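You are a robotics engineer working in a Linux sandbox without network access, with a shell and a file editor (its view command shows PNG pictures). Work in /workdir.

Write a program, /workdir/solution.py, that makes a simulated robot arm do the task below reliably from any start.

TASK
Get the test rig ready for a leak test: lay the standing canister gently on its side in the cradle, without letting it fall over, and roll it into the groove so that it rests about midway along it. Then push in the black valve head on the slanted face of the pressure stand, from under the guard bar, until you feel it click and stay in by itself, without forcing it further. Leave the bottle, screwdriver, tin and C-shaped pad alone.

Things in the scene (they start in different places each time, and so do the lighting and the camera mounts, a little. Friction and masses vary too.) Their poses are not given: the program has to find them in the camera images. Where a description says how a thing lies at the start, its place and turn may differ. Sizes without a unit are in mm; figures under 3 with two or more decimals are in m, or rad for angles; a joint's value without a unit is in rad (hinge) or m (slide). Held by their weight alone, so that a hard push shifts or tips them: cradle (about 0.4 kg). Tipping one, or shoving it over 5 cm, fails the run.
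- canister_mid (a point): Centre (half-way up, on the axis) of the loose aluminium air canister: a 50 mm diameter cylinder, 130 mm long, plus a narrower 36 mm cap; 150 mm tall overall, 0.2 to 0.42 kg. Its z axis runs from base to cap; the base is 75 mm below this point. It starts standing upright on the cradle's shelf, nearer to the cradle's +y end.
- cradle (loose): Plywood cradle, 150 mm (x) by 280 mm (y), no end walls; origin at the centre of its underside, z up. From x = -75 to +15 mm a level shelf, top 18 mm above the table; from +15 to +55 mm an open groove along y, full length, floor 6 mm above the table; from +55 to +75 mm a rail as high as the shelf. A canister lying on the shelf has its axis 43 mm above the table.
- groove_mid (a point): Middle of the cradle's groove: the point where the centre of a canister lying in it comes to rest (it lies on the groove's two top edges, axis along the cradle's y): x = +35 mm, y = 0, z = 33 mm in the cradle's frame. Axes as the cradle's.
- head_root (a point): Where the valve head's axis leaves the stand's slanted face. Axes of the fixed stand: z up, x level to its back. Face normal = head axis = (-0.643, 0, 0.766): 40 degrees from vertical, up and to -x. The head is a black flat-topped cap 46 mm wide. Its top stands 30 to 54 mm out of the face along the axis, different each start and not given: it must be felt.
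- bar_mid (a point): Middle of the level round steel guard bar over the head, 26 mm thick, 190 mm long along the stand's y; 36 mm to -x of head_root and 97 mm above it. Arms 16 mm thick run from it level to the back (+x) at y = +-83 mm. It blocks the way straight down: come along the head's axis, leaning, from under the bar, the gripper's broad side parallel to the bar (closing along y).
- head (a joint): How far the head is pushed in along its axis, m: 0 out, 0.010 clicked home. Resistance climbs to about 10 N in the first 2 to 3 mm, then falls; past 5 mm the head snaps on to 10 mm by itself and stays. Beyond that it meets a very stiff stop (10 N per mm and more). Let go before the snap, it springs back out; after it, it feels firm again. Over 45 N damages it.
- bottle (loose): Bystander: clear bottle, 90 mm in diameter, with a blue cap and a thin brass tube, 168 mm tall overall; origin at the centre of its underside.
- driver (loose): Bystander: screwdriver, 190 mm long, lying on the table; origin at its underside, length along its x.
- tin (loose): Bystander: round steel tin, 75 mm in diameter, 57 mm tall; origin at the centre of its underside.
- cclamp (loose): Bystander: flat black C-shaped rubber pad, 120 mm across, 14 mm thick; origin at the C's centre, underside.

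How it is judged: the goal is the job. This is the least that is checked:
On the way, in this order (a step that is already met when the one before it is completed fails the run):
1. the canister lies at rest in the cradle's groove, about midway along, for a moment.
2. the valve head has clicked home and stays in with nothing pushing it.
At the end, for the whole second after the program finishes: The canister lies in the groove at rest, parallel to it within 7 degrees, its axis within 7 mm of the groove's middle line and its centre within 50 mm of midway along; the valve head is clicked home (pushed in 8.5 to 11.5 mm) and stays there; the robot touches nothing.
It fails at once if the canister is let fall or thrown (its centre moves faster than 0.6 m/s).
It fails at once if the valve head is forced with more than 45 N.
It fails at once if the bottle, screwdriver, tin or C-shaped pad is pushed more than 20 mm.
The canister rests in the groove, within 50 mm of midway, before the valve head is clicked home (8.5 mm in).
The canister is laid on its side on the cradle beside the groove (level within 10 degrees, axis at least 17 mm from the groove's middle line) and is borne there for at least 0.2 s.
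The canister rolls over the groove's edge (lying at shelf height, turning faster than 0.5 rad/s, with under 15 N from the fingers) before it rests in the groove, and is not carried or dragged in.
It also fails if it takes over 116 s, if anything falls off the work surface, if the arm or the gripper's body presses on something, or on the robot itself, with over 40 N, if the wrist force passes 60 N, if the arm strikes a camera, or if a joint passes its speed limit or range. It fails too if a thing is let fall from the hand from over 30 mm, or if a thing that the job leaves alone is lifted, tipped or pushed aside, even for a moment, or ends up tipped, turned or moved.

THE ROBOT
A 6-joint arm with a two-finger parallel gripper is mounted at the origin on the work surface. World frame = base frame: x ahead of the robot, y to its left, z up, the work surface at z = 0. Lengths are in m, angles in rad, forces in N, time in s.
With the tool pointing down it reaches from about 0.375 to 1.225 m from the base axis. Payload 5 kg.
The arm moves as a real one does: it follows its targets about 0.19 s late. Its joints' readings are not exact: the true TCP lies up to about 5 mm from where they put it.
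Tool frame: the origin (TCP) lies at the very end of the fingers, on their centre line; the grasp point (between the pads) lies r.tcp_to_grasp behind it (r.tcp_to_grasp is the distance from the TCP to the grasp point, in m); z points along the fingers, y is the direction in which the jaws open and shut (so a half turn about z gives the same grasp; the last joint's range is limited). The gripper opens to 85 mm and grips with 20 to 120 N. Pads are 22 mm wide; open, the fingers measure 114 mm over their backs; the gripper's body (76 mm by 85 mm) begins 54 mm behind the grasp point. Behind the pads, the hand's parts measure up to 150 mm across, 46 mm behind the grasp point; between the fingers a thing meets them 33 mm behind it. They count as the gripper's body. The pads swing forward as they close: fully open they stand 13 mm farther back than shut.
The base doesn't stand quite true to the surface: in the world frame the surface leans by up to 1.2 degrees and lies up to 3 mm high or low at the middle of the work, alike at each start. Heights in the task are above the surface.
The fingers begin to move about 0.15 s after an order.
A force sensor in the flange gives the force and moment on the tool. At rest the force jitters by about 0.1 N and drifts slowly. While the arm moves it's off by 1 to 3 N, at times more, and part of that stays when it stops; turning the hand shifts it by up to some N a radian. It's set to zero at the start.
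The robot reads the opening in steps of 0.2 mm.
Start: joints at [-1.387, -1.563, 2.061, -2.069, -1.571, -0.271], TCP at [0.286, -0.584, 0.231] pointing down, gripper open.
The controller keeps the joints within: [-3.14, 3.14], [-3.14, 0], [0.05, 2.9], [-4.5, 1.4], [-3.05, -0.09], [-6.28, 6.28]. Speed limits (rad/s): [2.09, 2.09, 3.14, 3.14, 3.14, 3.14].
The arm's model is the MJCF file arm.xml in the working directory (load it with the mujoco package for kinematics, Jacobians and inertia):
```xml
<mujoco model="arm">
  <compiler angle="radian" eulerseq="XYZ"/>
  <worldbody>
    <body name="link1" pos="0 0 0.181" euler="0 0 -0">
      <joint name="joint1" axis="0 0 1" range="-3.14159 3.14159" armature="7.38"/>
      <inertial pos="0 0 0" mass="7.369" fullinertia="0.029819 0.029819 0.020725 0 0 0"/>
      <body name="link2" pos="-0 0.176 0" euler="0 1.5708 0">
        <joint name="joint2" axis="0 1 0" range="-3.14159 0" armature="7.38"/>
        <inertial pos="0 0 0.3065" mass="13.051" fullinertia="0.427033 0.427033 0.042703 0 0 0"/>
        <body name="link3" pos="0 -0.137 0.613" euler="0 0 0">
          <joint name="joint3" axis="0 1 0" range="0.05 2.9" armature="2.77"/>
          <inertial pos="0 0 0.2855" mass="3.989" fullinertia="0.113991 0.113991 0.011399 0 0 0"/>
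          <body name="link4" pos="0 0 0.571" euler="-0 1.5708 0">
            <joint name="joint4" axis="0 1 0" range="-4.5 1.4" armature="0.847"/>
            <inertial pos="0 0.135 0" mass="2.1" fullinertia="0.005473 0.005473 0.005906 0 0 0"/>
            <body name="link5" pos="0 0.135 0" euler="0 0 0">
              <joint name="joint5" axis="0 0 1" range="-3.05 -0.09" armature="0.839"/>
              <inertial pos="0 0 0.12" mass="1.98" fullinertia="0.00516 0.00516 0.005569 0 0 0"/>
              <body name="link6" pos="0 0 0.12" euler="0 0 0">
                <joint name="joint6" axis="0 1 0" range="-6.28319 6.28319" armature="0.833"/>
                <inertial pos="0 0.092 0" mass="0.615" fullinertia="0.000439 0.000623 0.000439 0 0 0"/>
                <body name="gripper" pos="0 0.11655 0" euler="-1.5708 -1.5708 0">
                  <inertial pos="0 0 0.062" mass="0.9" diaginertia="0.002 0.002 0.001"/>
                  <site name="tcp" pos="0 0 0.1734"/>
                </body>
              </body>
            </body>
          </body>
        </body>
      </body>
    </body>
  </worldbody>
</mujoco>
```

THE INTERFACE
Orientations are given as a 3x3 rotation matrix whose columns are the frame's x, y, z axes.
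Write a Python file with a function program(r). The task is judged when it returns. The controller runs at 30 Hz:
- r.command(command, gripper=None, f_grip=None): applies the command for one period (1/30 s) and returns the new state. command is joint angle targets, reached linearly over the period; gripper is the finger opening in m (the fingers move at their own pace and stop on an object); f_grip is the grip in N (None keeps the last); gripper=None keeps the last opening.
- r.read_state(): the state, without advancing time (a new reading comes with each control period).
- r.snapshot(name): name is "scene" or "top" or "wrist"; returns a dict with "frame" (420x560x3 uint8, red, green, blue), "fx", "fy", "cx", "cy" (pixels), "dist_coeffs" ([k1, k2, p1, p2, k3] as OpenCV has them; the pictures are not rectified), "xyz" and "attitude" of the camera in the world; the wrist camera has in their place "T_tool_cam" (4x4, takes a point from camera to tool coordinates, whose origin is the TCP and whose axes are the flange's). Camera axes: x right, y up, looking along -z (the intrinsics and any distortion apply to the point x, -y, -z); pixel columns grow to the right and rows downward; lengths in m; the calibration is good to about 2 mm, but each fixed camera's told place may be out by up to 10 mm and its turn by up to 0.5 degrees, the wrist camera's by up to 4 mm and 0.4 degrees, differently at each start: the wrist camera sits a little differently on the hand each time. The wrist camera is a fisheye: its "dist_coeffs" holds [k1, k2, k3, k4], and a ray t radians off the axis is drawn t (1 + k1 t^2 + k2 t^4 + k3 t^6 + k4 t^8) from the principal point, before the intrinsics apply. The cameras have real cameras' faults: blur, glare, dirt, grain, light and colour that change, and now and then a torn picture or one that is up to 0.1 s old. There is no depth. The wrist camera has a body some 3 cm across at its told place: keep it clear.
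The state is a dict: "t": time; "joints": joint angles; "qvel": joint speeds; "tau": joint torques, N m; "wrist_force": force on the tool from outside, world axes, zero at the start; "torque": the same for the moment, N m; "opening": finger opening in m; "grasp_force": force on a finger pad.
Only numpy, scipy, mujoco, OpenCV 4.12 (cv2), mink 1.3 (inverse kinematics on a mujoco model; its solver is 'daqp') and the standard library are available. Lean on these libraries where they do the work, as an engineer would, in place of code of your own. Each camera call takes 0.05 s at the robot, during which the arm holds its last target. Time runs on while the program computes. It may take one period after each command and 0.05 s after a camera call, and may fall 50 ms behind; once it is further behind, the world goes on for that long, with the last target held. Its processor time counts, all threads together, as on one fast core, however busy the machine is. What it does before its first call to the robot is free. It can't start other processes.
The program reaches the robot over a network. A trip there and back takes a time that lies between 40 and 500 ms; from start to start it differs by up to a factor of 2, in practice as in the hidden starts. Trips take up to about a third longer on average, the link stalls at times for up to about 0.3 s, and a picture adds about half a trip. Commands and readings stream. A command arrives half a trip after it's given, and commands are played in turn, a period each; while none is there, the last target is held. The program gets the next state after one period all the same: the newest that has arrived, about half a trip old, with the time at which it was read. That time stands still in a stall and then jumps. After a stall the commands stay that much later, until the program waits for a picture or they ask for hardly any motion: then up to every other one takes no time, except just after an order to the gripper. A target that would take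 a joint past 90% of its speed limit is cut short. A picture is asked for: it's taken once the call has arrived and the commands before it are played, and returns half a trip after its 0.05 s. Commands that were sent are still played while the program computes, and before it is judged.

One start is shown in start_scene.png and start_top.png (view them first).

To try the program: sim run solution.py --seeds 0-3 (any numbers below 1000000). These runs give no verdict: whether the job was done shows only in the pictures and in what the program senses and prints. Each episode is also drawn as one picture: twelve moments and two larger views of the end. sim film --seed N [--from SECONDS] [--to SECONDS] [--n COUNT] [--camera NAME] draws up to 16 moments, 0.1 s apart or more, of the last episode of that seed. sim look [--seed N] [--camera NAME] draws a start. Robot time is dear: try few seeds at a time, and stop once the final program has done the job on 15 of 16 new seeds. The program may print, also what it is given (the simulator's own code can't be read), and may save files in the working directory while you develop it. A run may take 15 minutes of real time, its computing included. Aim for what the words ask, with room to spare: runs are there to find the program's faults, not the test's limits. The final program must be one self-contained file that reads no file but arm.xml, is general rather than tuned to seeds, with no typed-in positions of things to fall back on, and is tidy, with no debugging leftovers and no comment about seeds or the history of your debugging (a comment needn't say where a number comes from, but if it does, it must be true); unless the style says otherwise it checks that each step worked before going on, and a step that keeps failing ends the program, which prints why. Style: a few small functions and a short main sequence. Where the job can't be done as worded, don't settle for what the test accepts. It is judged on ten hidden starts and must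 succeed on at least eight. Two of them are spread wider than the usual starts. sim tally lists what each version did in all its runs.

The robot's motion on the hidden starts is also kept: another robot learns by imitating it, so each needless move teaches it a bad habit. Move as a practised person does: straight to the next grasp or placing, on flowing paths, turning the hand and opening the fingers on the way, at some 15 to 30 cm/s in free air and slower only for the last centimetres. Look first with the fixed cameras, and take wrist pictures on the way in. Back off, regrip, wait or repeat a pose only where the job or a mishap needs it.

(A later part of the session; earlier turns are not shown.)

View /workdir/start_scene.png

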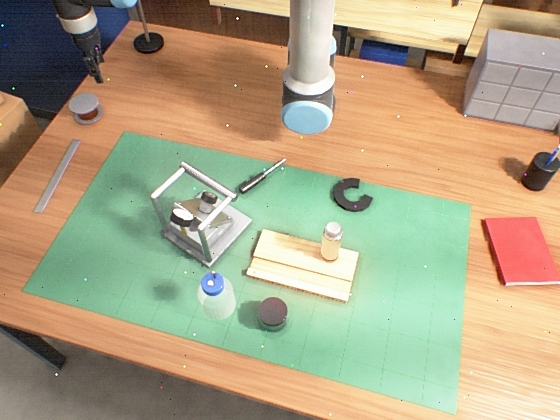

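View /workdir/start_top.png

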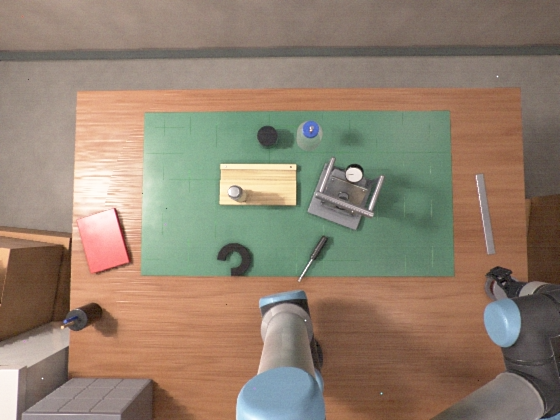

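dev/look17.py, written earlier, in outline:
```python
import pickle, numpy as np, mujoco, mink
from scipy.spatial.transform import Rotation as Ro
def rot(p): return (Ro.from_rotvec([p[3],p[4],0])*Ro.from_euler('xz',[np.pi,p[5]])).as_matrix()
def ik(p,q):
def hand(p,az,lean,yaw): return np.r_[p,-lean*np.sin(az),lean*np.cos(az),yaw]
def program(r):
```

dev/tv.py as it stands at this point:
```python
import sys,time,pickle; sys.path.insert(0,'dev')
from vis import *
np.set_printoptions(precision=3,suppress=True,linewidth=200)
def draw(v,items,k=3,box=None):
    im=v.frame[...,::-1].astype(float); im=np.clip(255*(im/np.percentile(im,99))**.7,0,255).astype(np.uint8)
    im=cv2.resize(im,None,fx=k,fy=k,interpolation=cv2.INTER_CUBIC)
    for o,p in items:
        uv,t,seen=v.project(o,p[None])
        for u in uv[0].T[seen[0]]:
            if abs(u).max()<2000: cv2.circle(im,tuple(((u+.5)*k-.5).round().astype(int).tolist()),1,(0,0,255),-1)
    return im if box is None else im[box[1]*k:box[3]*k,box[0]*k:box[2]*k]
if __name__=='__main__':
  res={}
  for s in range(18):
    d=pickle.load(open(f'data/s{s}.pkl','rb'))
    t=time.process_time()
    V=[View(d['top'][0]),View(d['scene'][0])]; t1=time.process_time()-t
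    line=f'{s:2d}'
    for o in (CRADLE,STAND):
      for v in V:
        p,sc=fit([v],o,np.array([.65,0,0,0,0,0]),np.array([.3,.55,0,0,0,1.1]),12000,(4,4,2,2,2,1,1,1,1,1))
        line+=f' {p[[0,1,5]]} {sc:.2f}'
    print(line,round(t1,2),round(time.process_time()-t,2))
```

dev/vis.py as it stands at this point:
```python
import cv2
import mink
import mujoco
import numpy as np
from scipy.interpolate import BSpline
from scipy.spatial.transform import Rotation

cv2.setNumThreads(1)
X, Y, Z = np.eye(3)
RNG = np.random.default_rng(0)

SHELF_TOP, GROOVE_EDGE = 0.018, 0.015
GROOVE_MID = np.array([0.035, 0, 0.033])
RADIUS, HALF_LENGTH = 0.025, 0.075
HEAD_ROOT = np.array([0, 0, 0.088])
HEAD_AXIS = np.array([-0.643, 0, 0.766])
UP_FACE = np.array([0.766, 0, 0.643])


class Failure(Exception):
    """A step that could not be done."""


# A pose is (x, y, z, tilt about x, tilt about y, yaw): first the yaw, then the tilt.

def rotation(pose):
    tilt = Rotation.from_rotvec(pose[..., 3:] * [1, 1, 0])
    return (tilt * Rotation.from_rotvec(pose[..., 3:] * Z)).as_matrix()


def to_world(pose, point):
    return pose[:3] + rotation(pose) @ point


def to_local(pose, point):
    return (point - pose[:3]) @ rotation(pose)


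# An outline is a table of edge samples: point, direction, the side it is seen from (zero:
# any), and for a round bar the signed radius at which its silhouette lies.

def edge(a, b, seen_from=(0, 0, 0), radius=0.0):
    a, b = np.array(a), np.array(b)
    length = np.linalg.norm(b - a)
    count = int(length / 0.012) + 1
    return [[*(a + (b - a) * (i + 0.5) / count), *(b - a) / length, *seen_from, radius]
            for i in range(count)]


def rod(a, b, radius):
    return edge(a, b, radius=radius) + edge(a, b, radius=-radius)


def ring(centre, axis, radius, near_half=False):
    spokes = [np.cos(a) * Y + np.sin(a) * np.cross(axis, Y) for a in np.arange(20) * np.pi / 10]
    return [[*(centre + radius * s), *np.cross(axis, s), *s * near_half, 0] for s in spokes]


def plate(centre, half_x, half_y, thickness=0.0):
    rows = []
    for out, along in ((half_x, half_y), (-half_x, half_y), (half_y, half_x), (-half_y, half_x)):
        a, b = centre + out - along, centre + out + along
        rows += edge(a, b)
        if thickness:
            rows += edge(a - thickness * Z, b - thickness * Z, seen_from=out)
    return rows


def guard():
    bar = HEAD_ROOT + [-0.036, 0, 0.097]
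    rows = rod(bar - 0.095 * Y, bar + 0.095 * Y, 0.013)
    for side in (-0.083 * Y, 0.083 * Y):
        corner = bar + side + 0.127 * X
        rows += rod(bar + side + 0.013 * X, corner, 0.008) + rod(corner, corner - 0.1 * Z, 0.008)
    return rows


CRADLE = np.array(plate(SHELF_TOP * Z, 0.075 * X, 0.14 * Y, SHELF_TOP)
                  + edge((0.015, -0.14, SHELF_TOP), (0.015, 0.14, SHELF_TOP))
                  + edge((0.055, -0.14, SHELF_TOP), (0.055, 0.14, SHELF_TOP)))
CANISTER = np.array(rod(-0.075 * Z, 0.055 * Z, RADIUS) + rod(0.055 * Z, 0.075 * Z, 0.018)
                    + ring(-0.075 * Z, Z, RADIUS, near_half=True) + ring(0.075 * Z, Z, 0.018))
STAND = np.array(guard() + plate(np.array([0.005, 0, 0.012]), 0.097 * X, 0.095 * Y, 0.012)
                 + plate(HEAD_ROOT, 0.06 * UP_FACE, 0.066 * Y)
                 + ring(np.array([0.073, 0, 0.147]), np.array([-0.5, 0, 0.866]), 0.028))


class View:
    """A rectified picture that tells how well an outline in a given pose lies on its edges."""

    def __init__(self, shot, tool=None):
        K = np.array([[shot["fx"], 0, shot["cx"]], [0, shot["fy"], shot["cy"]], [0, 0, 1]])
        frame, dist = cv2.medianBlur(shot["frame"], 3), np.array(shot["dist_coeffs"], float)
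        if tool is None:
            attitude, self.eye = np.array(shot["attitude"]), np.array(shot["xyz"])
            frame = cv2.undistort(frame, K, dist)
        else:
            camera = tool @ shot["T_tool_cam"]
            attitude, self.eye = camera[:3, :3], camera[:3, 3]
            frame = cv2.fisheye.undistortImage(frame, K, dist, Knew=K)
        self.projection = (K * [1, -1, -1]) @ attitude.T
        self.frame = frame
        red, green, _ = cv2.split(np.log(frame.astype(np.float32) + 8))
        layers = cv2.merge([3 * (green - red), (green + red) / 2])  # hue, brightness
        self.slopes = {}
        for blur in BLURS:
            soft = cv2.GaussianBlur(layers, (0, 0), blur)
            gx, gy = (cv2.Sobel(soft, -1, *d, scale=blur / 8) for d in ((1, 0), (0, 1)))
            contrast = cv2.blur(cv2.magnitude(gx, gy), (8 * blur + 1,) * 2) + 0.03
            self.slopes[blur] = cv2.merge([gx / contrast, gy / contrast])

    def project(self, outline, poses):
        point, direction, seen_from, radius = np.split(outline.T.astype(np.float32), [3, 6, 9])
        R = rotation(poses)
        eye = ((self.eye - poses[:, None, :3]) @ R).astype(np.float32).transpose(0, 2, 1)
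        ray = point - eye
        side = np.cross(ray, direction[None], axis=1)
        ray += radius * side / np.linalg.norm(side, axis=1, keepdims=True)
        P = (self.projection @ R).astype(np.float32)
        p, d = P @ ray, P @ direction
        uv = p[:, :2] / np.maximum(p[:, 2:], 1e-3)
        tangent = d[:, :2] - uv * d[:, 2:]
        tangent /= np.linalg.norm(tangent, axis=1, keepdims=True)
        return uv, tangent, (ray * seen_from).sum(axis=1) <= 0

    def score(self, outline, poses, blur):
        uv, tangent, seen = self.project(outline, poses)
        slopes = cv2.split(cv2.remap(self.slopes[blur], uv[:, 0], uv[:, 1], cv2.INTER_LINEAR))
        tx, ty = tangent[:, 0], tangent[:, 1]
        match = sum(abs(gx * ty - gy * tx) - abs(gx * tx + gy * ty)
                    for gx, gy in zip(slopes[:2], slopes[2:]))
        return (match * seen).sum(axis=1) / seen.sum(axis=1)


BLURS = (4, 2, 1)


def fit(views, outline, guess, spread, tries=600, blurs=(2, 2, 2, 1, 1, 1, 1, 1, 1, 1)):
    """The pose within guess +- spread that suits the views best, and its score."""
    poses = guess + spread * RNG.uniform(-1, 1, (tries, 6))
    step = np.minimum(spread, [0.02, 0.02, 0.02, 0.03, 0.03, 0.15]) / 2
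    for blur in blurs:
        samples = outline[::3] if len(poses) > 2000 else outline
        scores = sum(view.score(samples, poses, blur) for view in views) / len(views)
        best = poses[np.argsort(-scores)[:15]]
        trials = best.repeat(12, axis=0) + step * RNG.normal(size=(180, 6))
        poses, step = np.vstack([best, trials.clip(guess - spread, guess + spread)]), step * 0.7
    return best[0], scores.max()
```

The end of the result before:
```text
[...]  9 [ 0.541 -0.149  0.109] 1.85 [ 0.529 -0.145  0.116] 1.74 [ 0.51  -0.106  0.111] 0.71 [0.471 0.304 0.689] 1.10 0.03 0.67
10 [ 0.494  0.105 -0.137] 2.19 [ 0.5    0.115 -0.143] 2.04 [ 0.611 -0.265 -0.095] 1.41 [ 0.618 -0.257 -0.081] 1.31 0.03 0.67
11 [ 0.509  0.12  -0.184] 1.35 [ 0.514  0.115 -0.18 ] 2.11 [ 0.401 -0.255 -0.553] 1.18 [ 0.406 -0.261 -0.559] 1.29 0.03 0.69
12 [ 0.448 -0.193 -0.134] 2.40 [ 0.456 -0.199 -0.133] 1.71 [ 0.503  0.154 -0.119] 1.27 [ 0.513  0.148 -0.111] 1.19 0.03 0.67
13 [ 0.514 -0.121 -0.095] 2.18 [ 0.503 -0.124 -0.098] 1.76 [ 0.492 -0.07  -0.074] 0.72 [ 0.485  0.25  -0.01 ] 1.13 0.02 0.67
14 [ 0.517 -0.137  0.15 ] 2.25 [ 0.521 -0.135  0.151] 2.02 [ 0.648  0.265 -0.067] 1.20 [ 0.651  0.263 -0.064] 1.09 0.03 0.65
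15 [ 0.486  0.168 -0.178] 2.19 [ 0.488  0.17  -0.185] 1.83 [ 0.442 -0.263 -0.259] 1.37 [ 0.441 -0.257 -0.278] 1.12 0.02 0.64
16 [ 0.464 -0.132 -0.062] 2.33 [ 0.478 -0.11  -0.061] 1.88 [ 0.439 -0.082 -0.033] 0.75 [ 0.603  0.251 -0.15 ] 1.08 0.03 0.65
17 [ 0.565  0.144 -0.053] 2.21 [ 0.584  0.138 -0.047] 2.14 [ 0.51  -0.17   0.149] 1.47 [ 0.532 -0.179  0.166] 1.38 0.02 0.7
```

```bash
cd /workdir; python - <<'E'
s=open('dev/vis.py').read()
i=s.index('def fit(')
s=s[:i]+'''def fit(views, outline, guess, spread, tries=600):
    """The pose within guess +- spread that suits the views best, and its score.

    Random poses climb uphill side by side while the weaker ones drop out.
    """
    trials = guess + spread * RNG.uniform(-1, 1, (tries, 1, 6))
    step = np.minimum(spread / 2, [0.012, 0.012, 0.012, 0.02, 0.02, 0.12])
    for blur, keep in ((4, 120), (4, 60), (4, 30), (2, 16), (2, 8), (2, 4)) + ((1, 2),) * 6:
        samples = outline[::3] if tries > 2000 and blur == 4 else outline
        blur = blur if tries > 2000 else min(blur, 2)
        scores = np.mean([v.score(samples, trials.reshape(-1, 6), blur) for v in views], axis=0)
        scores = scores.reshape(len(trials), -1)
        order = np.argsort(-scores.max(axis=1))[:keep]
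        best = trials[order, scores[order].argmax(axis=1)]
        moves = RNG.normal(size=(keep, max(8, 160 // keep), 6)) * step
        moves[:, 0] = 0
        trials, step = (best[:, None] + moves).clip(guess - spread, guess + spread), step * 0.72
    return best[0], scores.max()
'''
open('dev/vis.py','w').write(s)
E
sed -i 's/,12000,(4,4,2,2,2,1,1,1,1,1))/,12000)/' dev/tv.py; OMP_NUM_THREADS=1 python dev/tv.py
```

```text
 0 [ 0.567  0.289 -0.198] 1.82 [ 0.545  0.292 -0.199] 1.45 [ 0.539 -0.164  0.002] 1.52 [ 0.52  -0.166  0.007] 1.26 0.05 0.8
 1 [ 0.552 -0.099  0.18 ] 2.26 [ 0.57  -0.11   0.184] 1.89 [ 0.558  0.235 -0.423] 1.09 [ 0.574  0.223 -0.424] 1.14 0.03 0.68
 2 [ 0.588  0.175 -0.164] 2.21 [ 0.579  0.186 -0.159] 1.91 [ 0.586 -0.108 -0.16 ] 1.40 [ 0.578 -0.096 -0.16 ] 1.33 0.03 0.66
 3 [ 0.55  -0.269  0.03 ] 2.37 [ 0.553 -0.261  0.037] 1.90 [ 0.591  0.119 -0.067] 1.30 [ 0.595  0.125 -0.068] 1.44 0.02 0.7
 4 [ 0.565  0.138 -0.174] 2.29 [ 0.562  0.139 -0.158] 1.95 [ 0.609 -0.287 -0.296] 1.39 [ 0.612 -0.293 -0.287] 1.44 0.02 0.68
 5 [ 0.47  -0.141 -0.095] 2.49 [ 0.471 -0.15  -0.081] 1.97 [ 0.488  0.269 -0.186] 1.13 [ 0.489  0.263 -0.184] 1.13 0.03 0.69
 6 [ 0.666  0.14  -0.043] 2.46 [ 0.677  0.146 -0.042] 2.13 [ 0.546 -0.252  0.123] 1.27 [ 0.556 -0.248  0.126] 1.40 0.03 0.66
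 7 [ 0.578 -0.26  -0.105] 2.51 [ 0.567 -0.251 -0.112] 1.98 [0.441 0.302 0.147] 1.26 [0.436 0.312 0.128] 1.33 0.03 0.67
 8 [0.539 0.277 0.111] 2.35 [0.552 0.278 0.109] 1.65 [ 0.465 -0.112  0.231] 1.25 [ 0.478 -0.111  0.233] 1.41 0.02 0.65
 9 [ 0.541 -0.15   0.108] 1.85 [ 0.529 -0.145  0.114] 1.74 [ 0.51  -0.106  0.11 ] 0.71 [0.471 0.304 0.69 ] 1.10 0.02 0.67
10 [ 0.494  0.105 -0.139] 2.19 [ 0.499  0.115 -0.143] 2.04 [ 0.612 -0.265 -0.091] 1.41 [ 0.618 -0.258 -0.079] 1.31 0.03 0.69
11 [ 0.509  0.119 -0.185] 1.35 [ 0.514  0.115 -0.181] 2.11 [ 0.401 -0.255 -0.552] 1.18 [ 0.406 -0.261 -0.559] 1.29 0.02 0.71
12 [ 0.448 -0.193 -0.133] 2.41 [ 0.456 -0.199 -0.134] 1.71 [ 0.503  0.154 -0.119] 1.26 [ 0.513  0.148 -0.111] 1.19 0.03 0.7
13 [ 0.514 -0.121 -0.095] 2.18 [ 0.503 -0.124 -0.099] 1.76 [0.493 0.253 0.002] 1.18 [ 0.485  0.25  -0.01 ] 1.13 0.03 0.75
14 [ 0.516 -0.137  0.152] 2.25 [ 0.52  -0.135  0.153] 2.02 [ 0.648  0.265 -0.069] 1.20 [ 0.651  0.262 -0.065] 1.09 0.03 0.67
15 [ 0.486  0.168 -0.179] 2.19 [ 0.488  0.17  -0.186] 1.83 [ 0.442 -0.263 -0.261] 1.37 [ 0.441 -0.257 -0.279] 1.12 0.02 0.66
16 [ 0.464 -0.132 -0.063] 2.33 [ 0.478 -0.11  -0.063] 1.88 [ 0.587  0.233 -0.143] 1.13 [ 0.603  0.251 -0.151] 1.08 0.03 0.69
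17 [ 0.565  0.144 -0.051] 2.21 [ 0.584  0.137 -0.046] 2.14 [ 0.51  -0.17   0.154] 1.47 [ 0.532 -0.179  0.165] 1.38 0.03 0.7
```

```bash
cd /workdir; cat > dev/clear.py <<'E'
"""offline clearance model: approximate link capsules + hand + scene"""
import mujoco,numpy as np,re
x=open('arm.xml').read()
G={'joint1':'<geom name="sh" type="capsule" size=".078 .08" pos="0 0 -.05"/>',
'joint2':'<geom name="ua0" type="capsule" pos="0 -.05 0" quat="1 1 0 0" size=".078 .08"/><geom name="ua1" type="capsule" size=".06 .3" pos="0 0 .3"/>',
'joint3':'<geom name="fa0" type="capsule" pos="0 .08 0" quat="1 1 0 0" size=".058 .065"/><geom name="fa1" type="capsule" size=".043 .28" pos="0 0 .29"/>',
'joint4':'<geom name="w1" type="capsule" pos="0 .05 0" quat="1 1 0 0" size=".046 .08"/>',
'joint5':'<geom name="w2a" type="capsule" size=".046 .08" pos="0 0 .05"/><geom name="w2b" type="capsule" pos="0 .028 .12" quat="1 1 0 0" size=".046 .038"/>',
'joint6':'<geom name="w3" type="cylinder" pos="0 .097 0" quat="1 1 0 0" size=".046 .02"/>'}
for k,g in G.items(): x=re.sub(f'(<joint name="{k}"[^>]*>)',r'\1'+g,x)
x=x.replace('<site','<geom name="body" type="box" size=".038 .0425 .05" pos="0 0 .0507"/><geom name="links" type="box" size=".02 .075 .025" pos="0 0 .0967"/><geom name="fing" type="box" size=".011 .057 .02" pos="0 0 .14"/><geom name="cam" size=".022" pos=".0776 .0078 .03"/><site')
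x=x.replace('</worldbody>','''<geom name="table" type="plane" size="2 2 1"/><geom name="base" type="cylinder" size=".095 .05" pos="0 0 .05"/>
<body name="stand" mocap="true"><geom name="bar" type="cylinder" size=".013 .095" pos="-.036 0 .185" quat="1 1 0 0"/>
<geom name="armL" type="capsule" size=".008" fromto="-.036 .083 .185 .091 .083 .185"/><geom name="armR" type="capsule" size=".008" fromto="-.036 -.083 .185 .091 -.083 .185"/>
<geom name="postL" type="capsule" size=".008" fromto=".091 .083 0 .091 .083 .185"/><geom name="postR" type="capsule" size=".008" fromto=".091 -.083 0 .091 -.083 .185"/>
<geom name="sbase" type="box" size=".097 .095 .006" pos=".005 0 .006"/></body>
<body name="bottle" mocap="true" pos="2 0 0"><geom name="bottle" type="cylinder" size=".045 .084" pos="0 0 .084"/></body></worldbody>''')
M=mujoco.MjModel.from_xml_string(x);D=mujoco.MjData(M)
gid=lambda n:M.geom(n).id
dist_=['w1','w2a','w2b','w3','body','links','cam']
SELF=[(a,b) for a in dist_ for b in ['sh','ua0','ua1','base']]+[('fa1','sh'),('fa1','base'),('fa1','ua0')]+[(a,'fa1') for a in['body','links','cam']]
STAND=[(a,b) for a in dist_+['fa1','fing'] for b in ['bar','armL','armR','postL','postR','sbase']]
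TABLE=[(a,b) for a in dist_+['fa1'] for b in ['table']]
def clear(q,stand,pairs):
    D.qpos[:]=q; D.mocap_pos[0]=stand[:3]; D.mocap_quat[0]=[np.cos(stand[5]/2),0,0,np.sin(stand[5]/2)]; mujoco.mj_kinematics(M,D)
    return min((round(mujoco.mj_geomDistance(M,D,gid(a),gid(b),.3,None),3),a,b) for a,b in pairs)
E
cat > dev/reach.py <<'E'
import sys; sys.path.insert(0,'dev')
from look17 import *; from clear import *
def solve(p):
    q=np.array([-1.387,-1.563,2.061,-2.069,-1.571,-0.271]); p0=np.array([.2855,-.5839,.2313,0,0,-1.116])
    for u in np.linspace(0,1,40): q=ik(p0+(p-p0)*u,q)
    e=np.linalg.norm(C.data.site_xpos[0]-p[:3]); return q,e
ax=lambda l,az:np.array([np.sin(l)*np.cos(az),np.sin(l)*np.sin(az),np.cos(l)])
for x,y,w in [(.47,-.11,.23),(.40,-.258,-.55),(.44,.31,.14),(.508,.15,-.11),(.58,-.1,-.16),(.44,-.26,-.27),(.45,.1,0),(.45,-.1,-.3),(.42,.2,.5)]:
  print(x,y,w)
  for lean,back,bl in [(.785,.022,.785),(.785,.16,.7),(.6,.16,.6),(.45,.17,.55)]:
    p=hand(np.array([x,y,.088])+back*ax(bl,w+np.pi),w+np.pi,lean,w); q,e=solve(p)
    print('   ',lean,back,q.round(2),round(e,3),clear(q,[x,y,0,0,0,w],SELF))
E
python dev/reach.py 2>&1 | grep -v -i warn
```

```text
0.47 -0.11 0.23
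    0.785 0.022 [-1.18 -1.89  2.87 -2.71 -0.8  -1.34] 0.0 (0.019, 'w2a', 'ua0')
    0.785 0.16 [-1.59 -2.54  2.69 -1.48 -0.82 -1.92] 0.0 (0.05, 'links', 'ua0')
    0.6 0.16 [-1.32 -2.41  2.65 -1.82 -0.97 -1.55] 0.0 (0.106, 'links', 'ua0')
    0.45 0.17 [-1.15 -2.33  2.58 -1.91 -1.13 -1.36] 0.0 (0.145, 'links', 'ua0')
0.4 -0.258 -0.55
    0.785 0.022 [-1.24 -1.65  2.9  -3.47 -1.11 -0.53] 0.031 (-0.005, 'w2a', 'ua0')
    0.785 0.16 [-2.   -3.14  2.74 -1.29 -0.79 -1.41] 0.008 (0.03, 'body', 'ua0')
    0.6 0.16 [-1.5  -2.66  2.75 -2.04 -1.09 -0.86] 0.0 (0.082, 'w1', 'sh')
    0.45 0.17 [-1.32 -2.47  2.66 -2.1  -1.26 -0.72] 0.0 (0.133, 'w1', 'sh')
0.44 0.31 0.14
    0.785 0.022 [ 0.39 -1.39  2.76 -3.71 -1.75  0.18] 0.0 (0.081, 'w2a', 'ua0')
    0.785 0.16 [ 0.48 -1.97  2.78 -3.13 -1.81  0.25] 0.0 (0.064, 'w2a', 'ua0')
    0.6 0.16 [ 0.42 -2.05  2.67 -2.77 -1.73  0.23] 0.0 (0.115, 'body', 'fa1')
    0.45 0.17 [ 0.39 -2.07  2.57 -2.51 -1.68  0.22] 0.0 (0.12, 'body', 'fa1')
0.508 0.15 -0.11
    0.785 0.022 [ 0.   -1.41  2.79 -3.74 -1.65  0.08] 0.0 (0.06, 'w2a', 'ua0')
    0.785 0.16 [ 0.05 -2.07  2.82 -3.1  -1.68  0.11] 0.0 (0.042, 'w2a', 'ua0')
    0.6 0.16 [ 0.02 -2.12  2.7  -2.75 -1.64  0.1 ] 0.0 (0.109, 'w2a', 'ua1')
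    0.45 0.17 [-0.   -2.12  2.6  -2.49 -1.62  0.1 ] 0.0 (0.124, 'body', 'fa1')
0.58 -0.1 -0.16
    0.785 0.022 [-0.67 -1.4   2.74 -3.63 -1.22 -0.38] 0.0 (0.089, 'w2a', 'ua0')
    0.785 0.16 [-0.85 -2.11  2.8  -2.92 -1.1  -0.53] 0.0 (0.051, 'w2a', 'ua0')
    0.6 0.16 [-0.73 -2.06  2.66 -2.69 -1.26 -0.48] 0.0 (0.127, 'w2a', 'ua1')
    0.45 0.17 [-0.66 -2.04  2.55 -2.49 -1.36 -0.46] 0.0 (0.153, 'body', 'fa1')
0.44 -0.26 -0.27
    0.785 0.022 [-1.33 -1.67  2.88 -3.24 -0.9  -0.91] 0.0 (0.006, 'w2a', 'ua0')
    0.785 0.16 [-1.76 -2.64  2.76 -1.77 -0.79 -1.46] 0.0 (0.073, 'w1', 'sh')
    0.6 0.16 [-1.47 -2.4   2.69 -2.11 -1.02 -1.13] 0.0 (0.115, 'w1', 'sh')
    0.45 0.17 [-1.32 -2.29  2.6  -2.12 -1.19 -1.  ] 0.0 (0.159, 'w2a', 'ua1')
0.45 0.1 0
    0.785 0.022 [-0.25 -1.55  2.9  -3.68 -1.4  -0.18] 0.033 (-0.003, 'w2a', 'ua0')
    0.785 0.16 [-0.78 -3.14  2.85 -1.9  -1.05 -0.61] 0.003 (0.027, 'w1', 'sh')
    0.6 0.16 [-0.44 -2.62  2.78 -2.28 -1.33 -0.37] 0.0 (0.064, 'w1', 'sh')
    0.45 0.17 [-0.35 -2.47  2.68 -2.2  -1.42 -0.31] 0.0 (0.122, 'w1', 'sh')
0.45 -0.1 -0.3
    0.785 0.022 [-0.8  -1.63  2.9  -3.55 -1.23 -0.37] 0.042 (-0.004, 'w2a', 'ua0')
    0.785 0.16 [-1.42 -3.14  2.8  -1.64 -0.88 -0.97] 0.021 (0.041, 'body', 'ua0')
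    0.6 0.16 [-1.1  -2.74  2.76 -2.04 -1.15 -0.71] 0.0 (0.073, 'w1', 'sh')
    0.45 0.17 [-0.93 -2.53  2.67 -2.09 -1.31 -0.58] 0.0 (0.124, 'w1', 'sh')
0.42 0.2 0.5
    0.785 0.022 [-0.27 -1.73  2.9  -3.36 -1.06 -0.6 ] 0.04 (-0.005, 'w2a', 'ua0')
    0.785 0.16 [-1.1  -3.14  2.71 -1.1  -0.79 -1.62] 0.016 (0.028, 'body', 'ua0')
    0.6 0.16 [-0.59 -2.74  2.74 -1.88 -1.05 -1.  ] 0.0 (0.085, 'body', 'ua0')
    0.45 0.17 [-0.37 -2.52  2.66 -2.01 -1.23 -0.82] 0.0 (0.132, 'w1', 'sh')
```

```bash
cd /workdir; python - <<'E'
v=open('dev/vis.py').read()
v=v.replace('\n\nBLURS = (4, 2, 1)\n','').replace('for blur in BLURS','for blur in (1, 2, 4)')
v=v.replace("from scipy.interpolate import BSpline","from scipy.interpolate import BSpline, CubicSpline")
v=v.replace('''UP_FACE = np.array([0.766, 0, 0.643])
''','''UP_FACE = np.array([0.766, 0, 0.643])

PERIOD = 1 / 30
FAST, CAREFUL = 0.28, 0.10     # m/s
ELBOW_MAX = 2.80               # folded further, the wrist comes close to the upper arm
GRASP_LEAN = np.radians(55)    # hand from vertical; it lays the canister down at 35 degrees
GRASP_ABOVE_MID = 0.020
TIP_PAST_AXIS = 0.015
GRIP = 30
LAY_X = -0.005                 # on the shelf, in the cradle's frame
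ROLL_OPENING = 0.076
ATTEMPTS = 3
''')
v+='''

class Arm:
    """Smooth and guarded moves of the hand, whose poses have z pointing back along the tool."""

    FLIP = np.diag([1.0, -1.0, -1.0])

    def __init__(self, r):
        self.r = r
        self.kinematics = mink.Configuration(mujoco.MjModel.from_xml_path("arm.xml"))
        self.task = mink.FrameTask("tcp", "site", position_cost=1, orientation_cost=0.3)
        self.state = r.read_state()
        self.q = np.array(self.state["joints"])
        tool = self.tool()
        self.pose = np.r_[tool[:3, 3], 0, 0, np.arctan2(tool[1, 0], tool[0, 0])]

    def tool(self):
        """The tool frame by the newest joint readings."""
        self.kinematics.update(np.array(self.state["joints"]))
        return self.kinematics.get_transform_frame_to_world("tcp", "site").as_matrix()

    def solve(self, poses):
        """Joint angles along closely spaced poses, from the present ones on."""
        self.kinematics.update(self.q)
        joints = []
        for position, R in zip(poses[:, :3], rotation(poses)):
            turn = mink.SO3.from_matrix(R @ self.FLIP)
            self.task.set_target(mink.SE3.from_rotation_and_translation(turn, position))
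            for _ in range(8):
                step = mink.solve_ik(self.kinematics, [self.task], 1, "daqp", damping=1e-6)
                self.kinematics.integrate_inplace(step, 1)
                if np.linalg.norm(self.task.compute_error(self.kinematics)) < 2e-4:
                    break
            else:
                raise Failure(f"the hand cannot reach {position.round(3)}")
            joints.append(self.kinematics.q)
        return np.array(joints)

    def send(self, q, opening=None):
        self.q, self.state = q, self.r.command(q, opening, GRIP)

    def wait(self, seconds, until=lambda state: False):
        for _ in range(round(seconds / PERIOD)):
            if until(self.state):
                return True
            self.send(self.q)
        return False

    def move(self, *poses, speeds=FAST, opening=None):
        """Sweep past the poses to the last one; the fingers start for `opening` half-way."""
        controls = np.c_[[self.pose, *poses], np.broadcast_to(speeds, len(poses) + 1)]
        degree = min(3, len(poses))
        knots = np.pad(np.linspace(0, 1, len(controls) - degree + 1), degree, "edge")
        u = np.linspace(0, 1, 10 * len(poses) + 1)
        path = BSpline(knots, controls, degree)(u)
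        joints = CubicSpline(u, self.solve(path[:, :6]))
        u = np.linspace(0, 1, 300)
        path = BSpline(knots, controls, degree)(u)
        travel = np.linalg.norm(np.diff(path[:, :3], axis=0), axis=1) / path[1:, 6]
        turning = np.abs(np.diff(joints(u), axis=0) / [1.1, 1.1, 1.4, 1.6, 1.6, 1.8]).max(axis=1)
        times = np.r_[0, np.cumsum(np.maximum(travel, turning))]
        even = joints(np.interp(np.arange(-13 * PERIOD, times[-1] + 14 * PERIOD, PERIOD), times, u))
        window = np.hanning(16)[1:-1]
        eased = np.transpose([np.convolve(q, window / window.sum(), "valid") for q in even.T])
        for i, q in enumerate(eased):
            self.send(q, opening if i == len(eased) // 2 else None)
        self.pose = poses[-1]

    def creep(self, direction, reach, speed, lead):
        """Advance up to `reach`, never more than `lead` ahead of the readings, which are late.

        Yields the distance really covered and the force against the motion, each period.
        """
        start, sent, zero, at_end = self.pose, 0.0, None, 0
        for _ in range(round(15 / PERIOD)):
            covered = (self.tool()[:3, 3] - start[:3]) @ direction
            force = -np.array(self.state["wrist_force"]) @ direction
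            if zero is None or covered < 0:
                zero = force
            yield covered, force - zero
            if covered > reach - 0.0005:
                return
            sent = max(sent, min(sent + speed * PERIOD, covered + lead, reach))
            self.pose = start + np.r_[sent * direction, 0, 0, 0]
            self.send(self.solve(self.pose[None])[0])

    def wrist_view(self):
        self.wait(0.2)  # the arm trails its targets
        shot = self.r.snapshot("wrist")
        self.state = self.r.read_state()
        return View(shot, self.tool())

    def first_comfortable(self, options):
        """The first list of poses that can be held without folding the elbow too far."""
        for poses in options:
            try:
                joints = self.solve(np.vstack([np.linspace(a + [0, 0, 0, 0, 0, 0], b, 4)[1:] for a, b in
                                               zip([self.pose, *poses], poses)]))
            except Failure:
                continue
            if joints[2::3, 2].max() < ELBOW_MAX:
                return poses
        raise Failure("the work is out of the arm's reach")
'''
open('dev/base.py','w').write(v)
E
python - <<'E'
import mink,inspect
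print(inspect.getsource(mink.solve_ik)[-1500:]); print(inspect.getsource(mink.Configuration.check_limits)); print([l for l in inspect.getsource(mink.Configuration).split('\n') if 'copy' in l])
E
```

```text
].
        solver: Backend quadratic programming (QP) solver.
        damping: Levenberg-Marquardt damping applied to all tasks. Higher values
            improve numerical stability but slow down task convergence. This
            value applies to all dofs, including floating-base coordinates.
        safety_break: If True, stop execution and raise an exception if
            the current configuration is outside limits. If False, print a
            warning and continue execution.
        limits: List of limits to enforce. Set to empty list to disable. If None,
            defaults to a configuration limit.
        constraints: List of tasks to enforce as equality constraints. These tasks
            will be satisfied exactly rather than in a least-squares sense.
        kwargs: Keyword arguments to forward to the backend QP solver.

    Raises:
        NotWithinConfigurationLimits: If the current configuration is outside
            the joint limits and `safety_break` is True.
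        NoSolutionFound: If the QP solver fails to find a solution.

    Returns:
        Velocity :math:`v` in tangent space.
    """
    configuration.check_limits(safety_break=safety_break)
    problem = build_ik(configuration, tasks, dt, damping, limits, constraints)
    result = qpsolvers.solve_problem(problem, solver=solver, **kwargs)
    if not result.found:
        raise NoSolutionFound(solver)
    delta_q = result.x
    assert delta_q is not None
    v: np.ndarray = delta_q / dt
    return v

    def check_limits(self, tol: float = 1e-6, safety_break: bool = True) -> None:
        """Check that the current configuration is within bounds.

        Args:
            tol: Tolerance in [rad].
            safety_break: If True, stop execution and raise an exception if the current
                configuration is outside limits. If False, print a warning and continue
                execution.

        Raises:
            NotWithinConfigurationLimits: If the current configuration is outside
                the joint limits.
        """
        if len(self._limited_jnt_ids) > 0:
            qvals = self.data.qpos[self._limited_qposadr]
            violations = (qvals < self._limited_range[:, 0] - tol) | (
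                qvals > self._limited_range[:, 1] + tol
            )
            if violations.any():
                if safety_break:
                    idx = int(np.argmax(violations))
                    jnt = int(self._limited_jnt_ids[idx])
                    raise exceptions.NotWithinConfigurationLimits(
                        joint_id=jnt,
                        value=float(qvals[idx]),
                        lower=self._limited_range[idx, 0],
                        upper=self._limited_range[idx, 1],
                        model=self.model,
                    )
                for idx in np.where(violations)[0]:
                    jnt = int(self._limited_jnt_ids[idx])
                    qval = qvals[idx]
                    qmin = self._limited_range[idx, 0]
                    qmax = self._limited_range[idx, 1]
                    self._logger.debug(
                        f"Value {qval:.2f} at joint {jnt} is outside of its limits: "
                        f"[{qmin:.2f}, {qmax:.2f}]"
                    )

        # Ball joints are limited on their rotation angle.
        for jnt, padr, max_angle in zip(
            self._limited_ball_jnt_ids,
            self._limited_ball_qposadr,
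            self._limited_ball_max_angle,
        ):
            quat = self.data.qpos[padr : padr + 4]
            angle = 2.0 * np.arctan2(np.linalg.norm(quat[1:]), abs(quat[0]))
            if angle <= max_angle + tol:
                continue
            if safety_break:
                raise exceptions.NotWithinConfigurationLimits(
                    joint_id=int(jnt),
                    value=float(angle),
                    lower=0.0,
                    upper=float(max_angle),
                    model=self.model,
                )
            self._logger.debug(
                f"Rotation angle {angle:.2f} at ball joint {jnt} exceeds its limit "
                f"{max_angle:.2f}"
            )

['        q = self.data.qpos.copy()', '        return self.data.qpos.copy()']
```

```bash
cd /workdir; python - <<'E'
v=open('dev/base.py').read()
v=v[:v.index('    def first_comfortable')]
v=v.replace('''# An outline is''','''def pose_of(position, z_axis, towards_x):
    """The pose with the given z axis whose x axis points as near to `towards_x` as it can."""
    tilt = Rotation.align_vectors(z_axis, Z)[0]
    x, y, _ = tilt.inv().apply(towards_x)
    return np.r_[position, tilt.as_rotvec()[:2], np.arctan2(y, x)]


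def shifted(pose, offset):
    return pose + np.r_[offset, 0, 0, 0]


# An outline is''')
v=v.replace("start + np.r_[sent * direction, 0, 0, 0]","shifted(start, sent * direction)")
v+='''    def comfortable(self, pose):
        """Whether the pose can be held without folding the elbow too far."""
        try:
            return self.solve(np.linspace(self.pose, pose, 6))[-1, 2] < ELBOW_MAX
        except Failure:
            return False


def within(xy, z=0.0, tilt=0.0, yaw=0.0):
    return np.array([xy, xy, z, tilt, tilt, yaw])


def canister_at(cradle, point):
    return np.r_[to_world(cradle, point), cradle[3:]]


def survey(r):
    """The cradle, the canister's centre in the cradle's frame, and the stand: fixed cameras."""
    table, anywhere = np.array([0.65, 0, 0, 0, 0, 0]), np.array([0.35, 0.55, 0, 0, 0, 1.2])
    for attempt in range(2 * ATTEMPTS):
        views = [View(r.snapshot(name)) for name in ("top", "scene")][::(-1) ** attempt]
        first, score = fit(views[:1], CRADLE, table, anywhere, 12000)
        second, second_score = fit(views[1:], CRADLE, first, within(0.045, yaw=0.04), 1500)
        cradle = (first + second) / 2
        for view, seen in zip(views, (first, second)):  # make the cameras agree
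            view.eye = view.eye + (cradle - seen)[:3]
        stand, stand_score = fit(views, STAND, table, anywhere, 16000)
        middle = canister_at(cradle, [-0.03, 0, SHELF_TOP + HALF_LENGTH])
        can, can_score = fit(views, CANISTER, middle, within(0.13), 1900)
        centre = to_local(cradle, can[:3])
        print("survey", cradle, stand, centre, score, second_score, stand_score, can_score)
        if min(score, second_score) > 1.1 and stand_score > 0.8 and can_score > 0.5:
            return cradle, centre, stand
    raise Failure("the fixed cameras do not show the cradle, the canister and the stand")


def look(arm, outline, guess, spread, least, name):
    """A pose refined with the wrist camera, and the view it was found in."""
    for _ in range(ATTEMPTS):
        view = arm.wrist_view()
        pose, score = fit([view], outline, guess, spread, 1900)
        print("look", name, pose, pose - guess, score)
        if score > least:
            return pose, view
    raise Failure(f"the wrist camera does not show the {name}")


def grasp_pose(cradle, centre, outward, axis):
    """The hand round a canister whose cap points along `axis`, coming from `outward`."""
    R = rotation(cradle)
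    back = np.sin(GRASP_LEAN) * outward + np.cos(GRASP_LEAN) * axis
    tip = centre + GRASP_ABOVE_MID * axis - TIP_PAST_AXIS * back
    return pose_of(to_world(cradle, tip), R @ back, R @ axis)


def backed(pose, distance):
    return shifted(pose, distance * rotation(pose)[:, 2])


def pick_up(arm, cradle, centre, side):
    """Grip the standing canister from the side away from the stand; returns the refined cradle."""
    for angle in np.radians([45, 30, 15, 0]):
        outward = np.array([-np.sin(angle), side * np.cos(angle), 0])
        standoff = backed(grasp_pose(cradle, centre, outward, Z), 0.11)
        if arm.comfortable(standoff):
            break
    cruise = np.linspace(arm.pose, standoff, 5)[1:4]
    if side > 0:  # the stand and the canister are in the way
        cruise[:, 2] = 0.31, 0.31, 0.27
        cruise[2, :2] = standoff[:2]
    arm.move(*cruise, standoff)
    for _ in range(ATTEMPTS):
        cradle, view = look(arm, CRADLE, cradle, within(0.025, 0.012, 0.02, 0.04), 0.7, "cradle")
        can, score = fit([view], CANISTER, canister_at(cradle, centre), within(0.012))
        print("can", to_local(cradle, can[:3]) - centre, score, angle)
        centre = to_local(cradle, can[:3])
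        grasp = grasp_pose(cradle, centre, outward, Z)
        arm.move(backed(grasp, 0.06), grasp, speeds=[FAST, 0.18, CAREFUL])
        arm.send(arm.q, 0.0)
        arm.wait(2.0, until=lambda state: state["grasp_force"] > 0.6 * GRIP)
        if abs(arm.state["opening"] - 2 * RADIUS) < 0.005:
            return cradle
        arm.send(arm.q, 0.085)
        arm.wait(0.6)
        arm.move(standoff)
    raise Failure("the canister could not be gripped")


def lay_down(arm, cradle, side):
    """Turn the canister level in the air and lower it until the shelf is felt to bear it."""
    up = rotation(cradle)[:, 2]
    lying = grasp_pose(cradle, np.array([LAY_X, 0, SHELF_TOP + RADIUS]), Z, side * Y)
    arm.move(shifted(arm.pose, 0.04 * up), shifted(lying, 0.075 * up), shifted(lying, 0.009 * up),
             speeds=[0.15, FAST, FAST, CAREFUL])
    if abs(arm.state["opening"] - 2 * RADIUS) > 0.005:
        raise Failure("the canister slipped in the fingers")
    for covered, force in arm.creep(-up, 0.024, 0.012, 0.003):
        print(f"down {covered * 1000:.1f} {force:.1f}")
        if force > 4:
            break
    else:
        raise Failure("the canister did not meet the shelf")
    arm.send(arm.q, ROLL_OPENING)
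    arm.wait(0.3)


def roll_path(around, cradle, x):
    """From open fingers round the lying canister at `x`: nudge it over the edge with one pad."""
    across, _, up = rotation(cradle).T
    slack = ROLL_OPENING / 2 - RADIUS
    push = slack + GROOVE_EDGE + 0.009 - x
    return [shifted(around, a * across + b * up) for a, b in
            ((slack / 2, -0.003), (slack + 0.01, -0.002), (push, 0.003), (push, 0.03), (push - 0.01, 0.12))]


def valve_pose(stand, height, skew, lean=0.0):
    """The shut fingertips on the head's lower half, `height` out of the face."""
    R = rotation(stand)
    back = np.cos(skew) * HEAD_AXIS + np.sin(skew) * Y + lean * UP_FACE
    tip = HEAD_ROOT + height * HEAD_AXIS - 0.013 * UP_FACE
    return pose_of(to_world(stand, tip), R @ back, R @ UP_FACE)


def valve_skew(arm, stand):
    """The least sideways lean of the hand that leaves the elbow room to push the head home."""
    for skew in np.radians([0, -8, 8, -16, 16, -24, 24, -32, 32]):
        if all(arm.comfortable(valve_pose(stand, height, skew)) for height in (0.02, 0.08)):
            return skew
    raise Failure("the valve head is out of the arm's reach")


def roll_in(arm, cradle, x, stand, skew):
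    """Roll the canister into the groove and sweep on to where the valve can be seen."""
    path = roll_path(arm.pose, cradle, x)
    standoff = valve_pose(stand, 0.14, skew, lean=0.15)
    over = (path[-1] + 3 * standoff) / 4
    over[2], over[3:5] = 0.27, over[3:5] * 0.7
    arm.move(*path, over, standoff, speeds=[0.05] * 4 + [0.15, FAST, FAST, FAST])


def find_lying(r, cradle, side):
    """The centre of the lying canister in the cradle's frame."""
    view = View(r.snapshot("scene"))
    seen, _ = fit([view], CRADLE, cradle * [1, 1, 0, 0, 0, 1], within(0.03, yaw=0.04))
    R = rotation(seen)
    guess = pose_of(to_world(seen, [0, 0, 0.035]), side * R[:, 1], R[:, 0])
    can, score = fit([view], CANISTER, guess, within(0.07), 1900)
    print("lying", to_local(seen, can[:3]), score)
    return to_local(seen, can[:3])


def press_valve(arm, stand, skew):
    """Feel for the head, push it just past its snap, and feel the resistance give way."""
    inward = -rotation(stand) @ HEAD_AXIS
    arm.send(arm.q, 0.0)
    arm.move(valve_pose(stand, 0.10, skew), valve_pose(stand, 0.063, skew), speeds=[FAST, 0.15, CAREFUL])
    touch = None
    for covered, force in arm.creep(inward, 0.050, 0.018, 0.0055):
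        print(f"in {covered * 1000:.1f} {force:.1f}")
        if touch is None and force > 5:
            touch = covered
        if force > 25 or touch is not None and covered > touch + 0.001:
            break
    arm.wait(1.0)
    arm.move(shifted(arm.pose, -0.07 * inward), speeds=0.15)


def program(r):
    np.set_printoptions(precision=4, suppress=True, linewidth=200)
    arm = Arm(r)
    try:
        cradle, centre, stand = survey(r)
        side = -np.sign(to_local(cradle, stand[:3])[1])
        cradle = pick_up(arm, cradle, centre, side)
        lay_down(arm, cradle, side)
        skew = valve_skew(arm, stand)
        roll_in(arm, cradle, LAY_X, stand, skew)
        find_lying(r, cradle, side)
        stand, _ = look(arm, STAND, stand, within(0.025, 0.012, 0.02, 0.04), 0.4, "stand")
        press_valve(arm, stand, skew)
    except Failure as failure:
        print("Stopped:", failure)
'''
open('solution.py','w').write(v)
E
cat > dev/offline.py <<'E'
"""kinematic dry run with fake perception: clearances, joint ranges, durations"""
import sys; sys.path[:0]=['.','dev']
import numpy as np, solution as S, clear as C, builtins
class R:
    def __init__(s): s.q=np.array([-1.387,-1.563,2.061,-2.069,-1.571,-0.271]); s.log=[]; s.g=.085
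    def read_state(s): return dict(joints=s.q,wrist_force=np.zeros(3),opening=.05,grasp_force=30,t=0)
    def command(s,q,g=None,f=None): s.q=q; s.log.append(q); return s.read_state()
def run(cr,ce,st):
    r=R(); S.survey=lambda r:(cr,ce,st); S.look=lambda a,o,g,*k:(g,None); S.fit=lambda v,o,g,*a:(g,2)
    S.find_lying=lambda *a:S.GROOVE_MID; marks=[]; msg=[]
    S.print=lambda *a:msg.append(a) if 'Stop' in str(a[0]) else None
    def creep(self,d,reach,*a,**k):
        marks.append(len(r.log)); dist=.009 if reach<.03 else .04
        self.move(S.shifted(self.pose,d*dist),speeds=.02); marks.append(len(r.log)); yield 0,9; yield .003,9; yield .007,0
    S.Arm.creep=creep
    S.program(r); Q=np.array(r.log)
    if msg or len(marks)<4: return f'FAIL {msg} at {len(Q)}',-1
    a=min((*C.clear(q,st,C.SELF),i) for i,q in list(enumerate(Q))[::3])
    b=min((*C.clear(q,st,C.STAND),i) for i,q in list(enumerate(Q[:marks[2]-25]))[::3])
    c=min((*C.clear(q,st,C.TABLE),i) for i,q in list(enumerate(Q))[::3])
    return f'{len(Q)/30:.1f}s q3 {Q[:,2].max():.2f} q5 {Q[:,4].min():.2f} {Q[:,4].max():.2f} v {abs(np.diff(Q,axis=0)).max(0).round(3)*30} self{a} stand{b} tab{c[0]} {marks}',min(a[0],b[0])
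P=lambda x,y,w:np.array([x,y,0,0,0,w])
L=[((.556,.29,-.2),(.53,-.165,0)),((.56,-.105,.18),(.566,.23,-.42)),((.583,.18,-.16),(.582,-.1,-.16)),((.55,-.265,.03),(.593,.122,-.07)),((.47,-.145,-.09),(.488,.266,-.19)),((.67,.143,-.04),(.55,-.25,.12)),((.572,-.255,-.1),(.438,.307,.14)),((.545,.277,.11),(.47,-.11,.23)),((.535,-.147,.11),(.471,.304,.69)),((.497,.11,-.14),(.615,-.26,-.09)),((.51,.117,-.18),(.403,-.258,-.555)),((.452,-.196,-.13),(.508,.15,-.115)),((.487,.169,-.18),(.442,-.26,-.27)),((.575,.14,-.05),(.52,-.175,.16))]
if __name__=='__main__':
  np.set_printoptions(precision=2,suppress=True)
  for cr,st in L:
    for y in(-.095,.095): print(cr,st,y,run(P(*cr),np.array([-.03,y,.093]),P(*st))[0])
E
python dev/offline.py
```

```text
(0.556, 0.29, -0.2) (0.53, -0.165, 0) -0.095 17.4s q3 2.78 q5 -2.53 -0.95 v [1.11 0.78 0.45 1.29 0.81 1.8 ] self(0.044, 'body', 'fa1', 111) stand(0.047, 'fing', 'bar', 345) tab0.06 [206, 234, 388, 463]
(0.556, 0.29, -0.2) (0.53, -0.165, 0) 0.095 18.2s q3 2.78 q5 -2.52 -0.95 v [1.11 0.78 0.45 1.29 0.81 1.8 ] self(0.029, 'cam', 'fa1', 129) stand(0.0, 'links', 'sbase', 345) tab0.06 [231, 259, 413, 488]
(0.56, -0.105, 0.18) (0.566, 0.23, -0.42) -0.095 15.4s q3 2.53 q5 -2.07 -0.74 v [1.02 0.57 0.3  1.08 0.96 1.8 ] self(0.094, 'body', 'fa1', 453) stand(0.0, 'fing', 'sbase', 273) tab0.06 [157, 185, 328, 403]
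(0.56, -0.105, 0.18) (0.566, 0.23, -0.42) 0.095 15.8s q3 2.60 q5 -2.07 -0.67 v [1.02 0.57 0.3  1.08 0.96 1.8 ] self(0.094, 'body', 'fa1', 465) stand(0.0, 'body', 'sbase', 123) tab0.06 [170, 198, 341, 416]
(0.583, 0.18, -0.16) (0.582, -0.1, -0.16) -0.095 16.3s q3 2.77 q5 -2.50 -1.22 v [1.11 0.9  0.6  1.53 0.99 1.8 ] self(0.056, 'body', 'fa1', 99) stand(0.049, 'fing', 'bar', 300) tab0.06 [192, 220, 356, 431]
(0.583, 0.18, -0.16) (0.582, -0.1, -0.16) 0.095 17.2s q3 2.77 q5 -2.53 -1.22 v [1.11 0.84 0.6  1.41 0.99 1.8 ] self(0.044, 'body', 'fa1', 120) stand(0.0, 'fing', 'sbase', 312) tab0.06 [218, 246, 382, 457]
(0.55, -0.265, 0.03) (0.593, 0.122, -0.07) -0.095 15.3s q3 2.71 q5 -1.57 -0.76 v [0.84 0.78 0.42 1.35 0.69 1.8 ] self(0.103, 'w2a', 'ua0', 456) stand(0.048, 'fing', 'bar', 282) tab0.06 [152, 180, 326, 401]
(0.55, -0.265, 0.03) (0.593, 0.122, -0.07) 0.095 15.5s q3 2.71 q5 -1.57 -0.69 v [0.84 0.78 0.42 1.35 0.57 1.8 ] self(0.103, 'w2a', 'ua0', 459) stand(0.048, 'fing', 'bar', 288) tab0.06 [156, 184, 330, 405]
(0.47, -0.145, -0.09) (0.488, 0.266, -0.19) -0.095 15.6s q3 2.67 q5 -1.97 -0.76 v [1.11 0.69 0.3  1.26 0.87 1.8 ] self(0.099, 'body', 'fa1', 324) stand(0.044, 'fing', 'bar', 285) tab0.06 [155, 183, 334, 409]
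(0.47, -0.145, -0.09) (0.488, 0.266, -0.19) 0.095 16.0s q3 2.77 q5 -1.97 -0.66 v [1.11 0.69 0.33 1.26 0.87 1.8 ] self(0.06, 'links', 'ua0', 66) stand(0.0, 'body', 'sbase', 111) tab0.06 [166, 194, 345, 420]
(0.67, 0.143, -0.04) (0.55, -0.25, 0.12) -0.095 16.8s q3 2.63 q5 -2.37 -0.90 v [1.05 0.93 0.42 1.56 0.84 1.8 ] self(0.062, 'body', 'fa1', 153) stand(0.035, 'fing', 'bar', 321) tab0.06 [189, 217, 369, 444]
(0.67, 0.143, -0.04) (0.55, -0.25, 0.12) 0.095 17.6s q3 2.63 q5 -2.51 -0.90 v [1.05 0.72 0.39 0.96 0.84 1.8 ] self(0.055, 'body', 'fa1', 114) stand(0.035, 'fing', 'bar', 345) tab0.06 [213, 241, 393, 468]
(0.572, -0.255, -0.1) (0.438, 0.307, 0.14) -0.095 16.0s q3 2.78 q5 -1.75 -0.69 v [1.11 0.84 0.39 1.44 0.78 1.8 ] self(0.064, 'w2a', 'ua0', 477) stand(0.045, 'fing', 'bar', 300) tab0.06 [149, 177, 345, 420]
(0.572, -0.255, -0.1) (0.438, 0.307, 0.14) 0.095 16.2s q3 2.78 q5 -1.75 -0.63 v [1.11 0.84 0.39 1.44 0.69 1.8 ] self(0.064, 'w2a', 'ua0', 483) stand(0.045, 'fing', 'bar', 309) tab0.06 [157, 185, 353, 428]
(0.545, 0.277, 0.11) (0.47, -0.11, 0.23) -0.095 17.3s q3 2.77 q5 -2.45 -0.86 v [1.11 0.99 0.42 1.59 0.78 1.8 ] self(0.059, 'body', 'fa1', 165) stand(0.0, 'body', 'sbase', 129) tab0.06 [200, 228, 385, 460]
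(0.545, 0.277, 0.11) (0.47, -0.11, 0.23) 0.095 18.1s q3 2.77 q5 -2.53 -0.86 v [1.11 0.72 0.42 1.05 0.78 1.8 ] self(0.046, 'body', 'fa1', 126) stand(0.034, 'fing', 'bar', 366) tab0.06 [225, 253, 410, 485]
(0.535, -0.147, 0.11) (0.471, 0.304, 0.69) -0.095 15.4s q3 2.78 q5 -1.57 -0.76 v [0.48 0.81 0.45 1.38 0.6  1.8 ] self(0.063, 'w2a', 'ua0', 321) stand(0.045, 'fing', 'bar', 294) tab0.06 [154, 182, 328, 403]
(0.535, -0.147, 0.11) (0.471, 0.304, 0.69) 0.095 15.8s q3 2.78 q5 -1.57 -0.68 v [0.48 0.81 0.45 1.38 0.48 1.8 ] self(0.063, 'w2a', 'ua0', 336) stand(0.044, 'fing', 'bar', 315) tab0.06 [167, 195, 341, 416]
(0.497, 0.11, -0.14) (0.615, -0.26, -0.09) -0.095 16.4s q3 2.75 q5 -2.46 -1.04 v [1.11 1.08 0.42 1.59 0.96 1.8 ] self(0.059, 'body', 'fa1', 153) stand(0.051, 'fing', 'bar', 324) tab0.06 [189, 217, 357, 432]
(0.497, 0.11, -0.14) (0.615, -0.26, -0.09) 0.095 17.1s q3 2.60 q5 -2.53 -1.04 v [1.11 0.78 0.39 1.14 0.96 1.8 ] self(0.044, 'body', 'fa1', 114) stand(0.051, 'fing', 'bar', 345) tab0.06 [210, 238, 378, 453]
(0.51, 0.117, -0.18) (0.403, -0.258, -0.555) -0.095 16.9s q3 2.77 q5 -2.49 -0.74 v [1.11 1.05 0.42 1.59 0.84 1.8 ] self(0.059, 'body', 'fa1', 93) stand(0.026, 'fing', 'bar', 333) tab0.06 [188, 216, 372, 447]
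(0.51, 0.117, -0.18) (0.403, -0.258, -0.555) 0.095 17.6s q3 2.77 q5 -2.53 -0.74 v [1.11 0.84 0.39 1.14 0.84 1.8 ] self(0.044, 'body', 'fa1', 111) stand(0.0, 'w3', 'bar', 354) tab0.06 [211, 239, 395, 470]
(0.452, -0.196, -0.13) (0.508, 0.15, -0.115) -0.095 15.4s q3 2.76 q5 -1.88 -0.78 v [1.11 0.81 0.3  1.41 0.87 1.8 ] self(0.075, 'w2a', 'ua0', 456) stand(0.041, 'fing', 'bar', 285) tab0.06 [155, 183, 328, 403]
(0.452, -0.196, -0.13) (0.508, 0.15, -0.115) 0.095 15.6s q3 2.76 q5 -1.88 -0.69 v [1.11 0.81 0.36 1.41 0.87 1.8 ] self(0.07, 'links', 'ua0', 60) stand(0.0, 'links', 'sbase', 258) tab0.06 [162, 190, 335, 410]
(0.487, 0.169, -0.18) (0.442, -0.26, -0.27) -0.095 17.0s q3 2.75 q5 -2.52 -0.83 v [1.11 0.99 0.42 1.56 0.75 1.8 ] self(0.049, 'body', 'fa1', 102) stand(0.037, 'fing', 'bar', 336) tab0.06 [194, 222, 377, 452]
(0.487, 0.169, -0.18) (0.442, -0.26, -0.27) 0.095 17.8s q3 2.75 q5 -2.53 -0.83 v [1.11 0.72 0.39 1.05 0.75 1.8 ] self(0.035, 'cam', 'fa1', 117) stand(0.037, 'fing', 'bar', 360) tab0.06 [218, 246, 401, 476]
(0.575, 0.14, -0.05) (0.52, -0.175, 0.16) -0.095 16.5s q3 2.74 q5 -2.40 -0.89 v [1.11 1.05 0.42 1.59 0.9  1.8 ] self(0.061, 'body', 'fa1', 150) stand(0.0, 'fing', 'sbase', 297) tab0.06 [187, 215, 360, 435]
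(0.575, 0.14, -0.05) (0.52, -0.175, 0.16) 0.095 17.3s q3 2.74 q5 -2.52 -0.89 v [1.11 0.75 0.39 1.02 0.9  1.8 ] self(0.049, 'body', 'fa1', 111) stand(0.0, 'links', 'sbase', 312) tab0.06 [211, 239, 384, 459]
```

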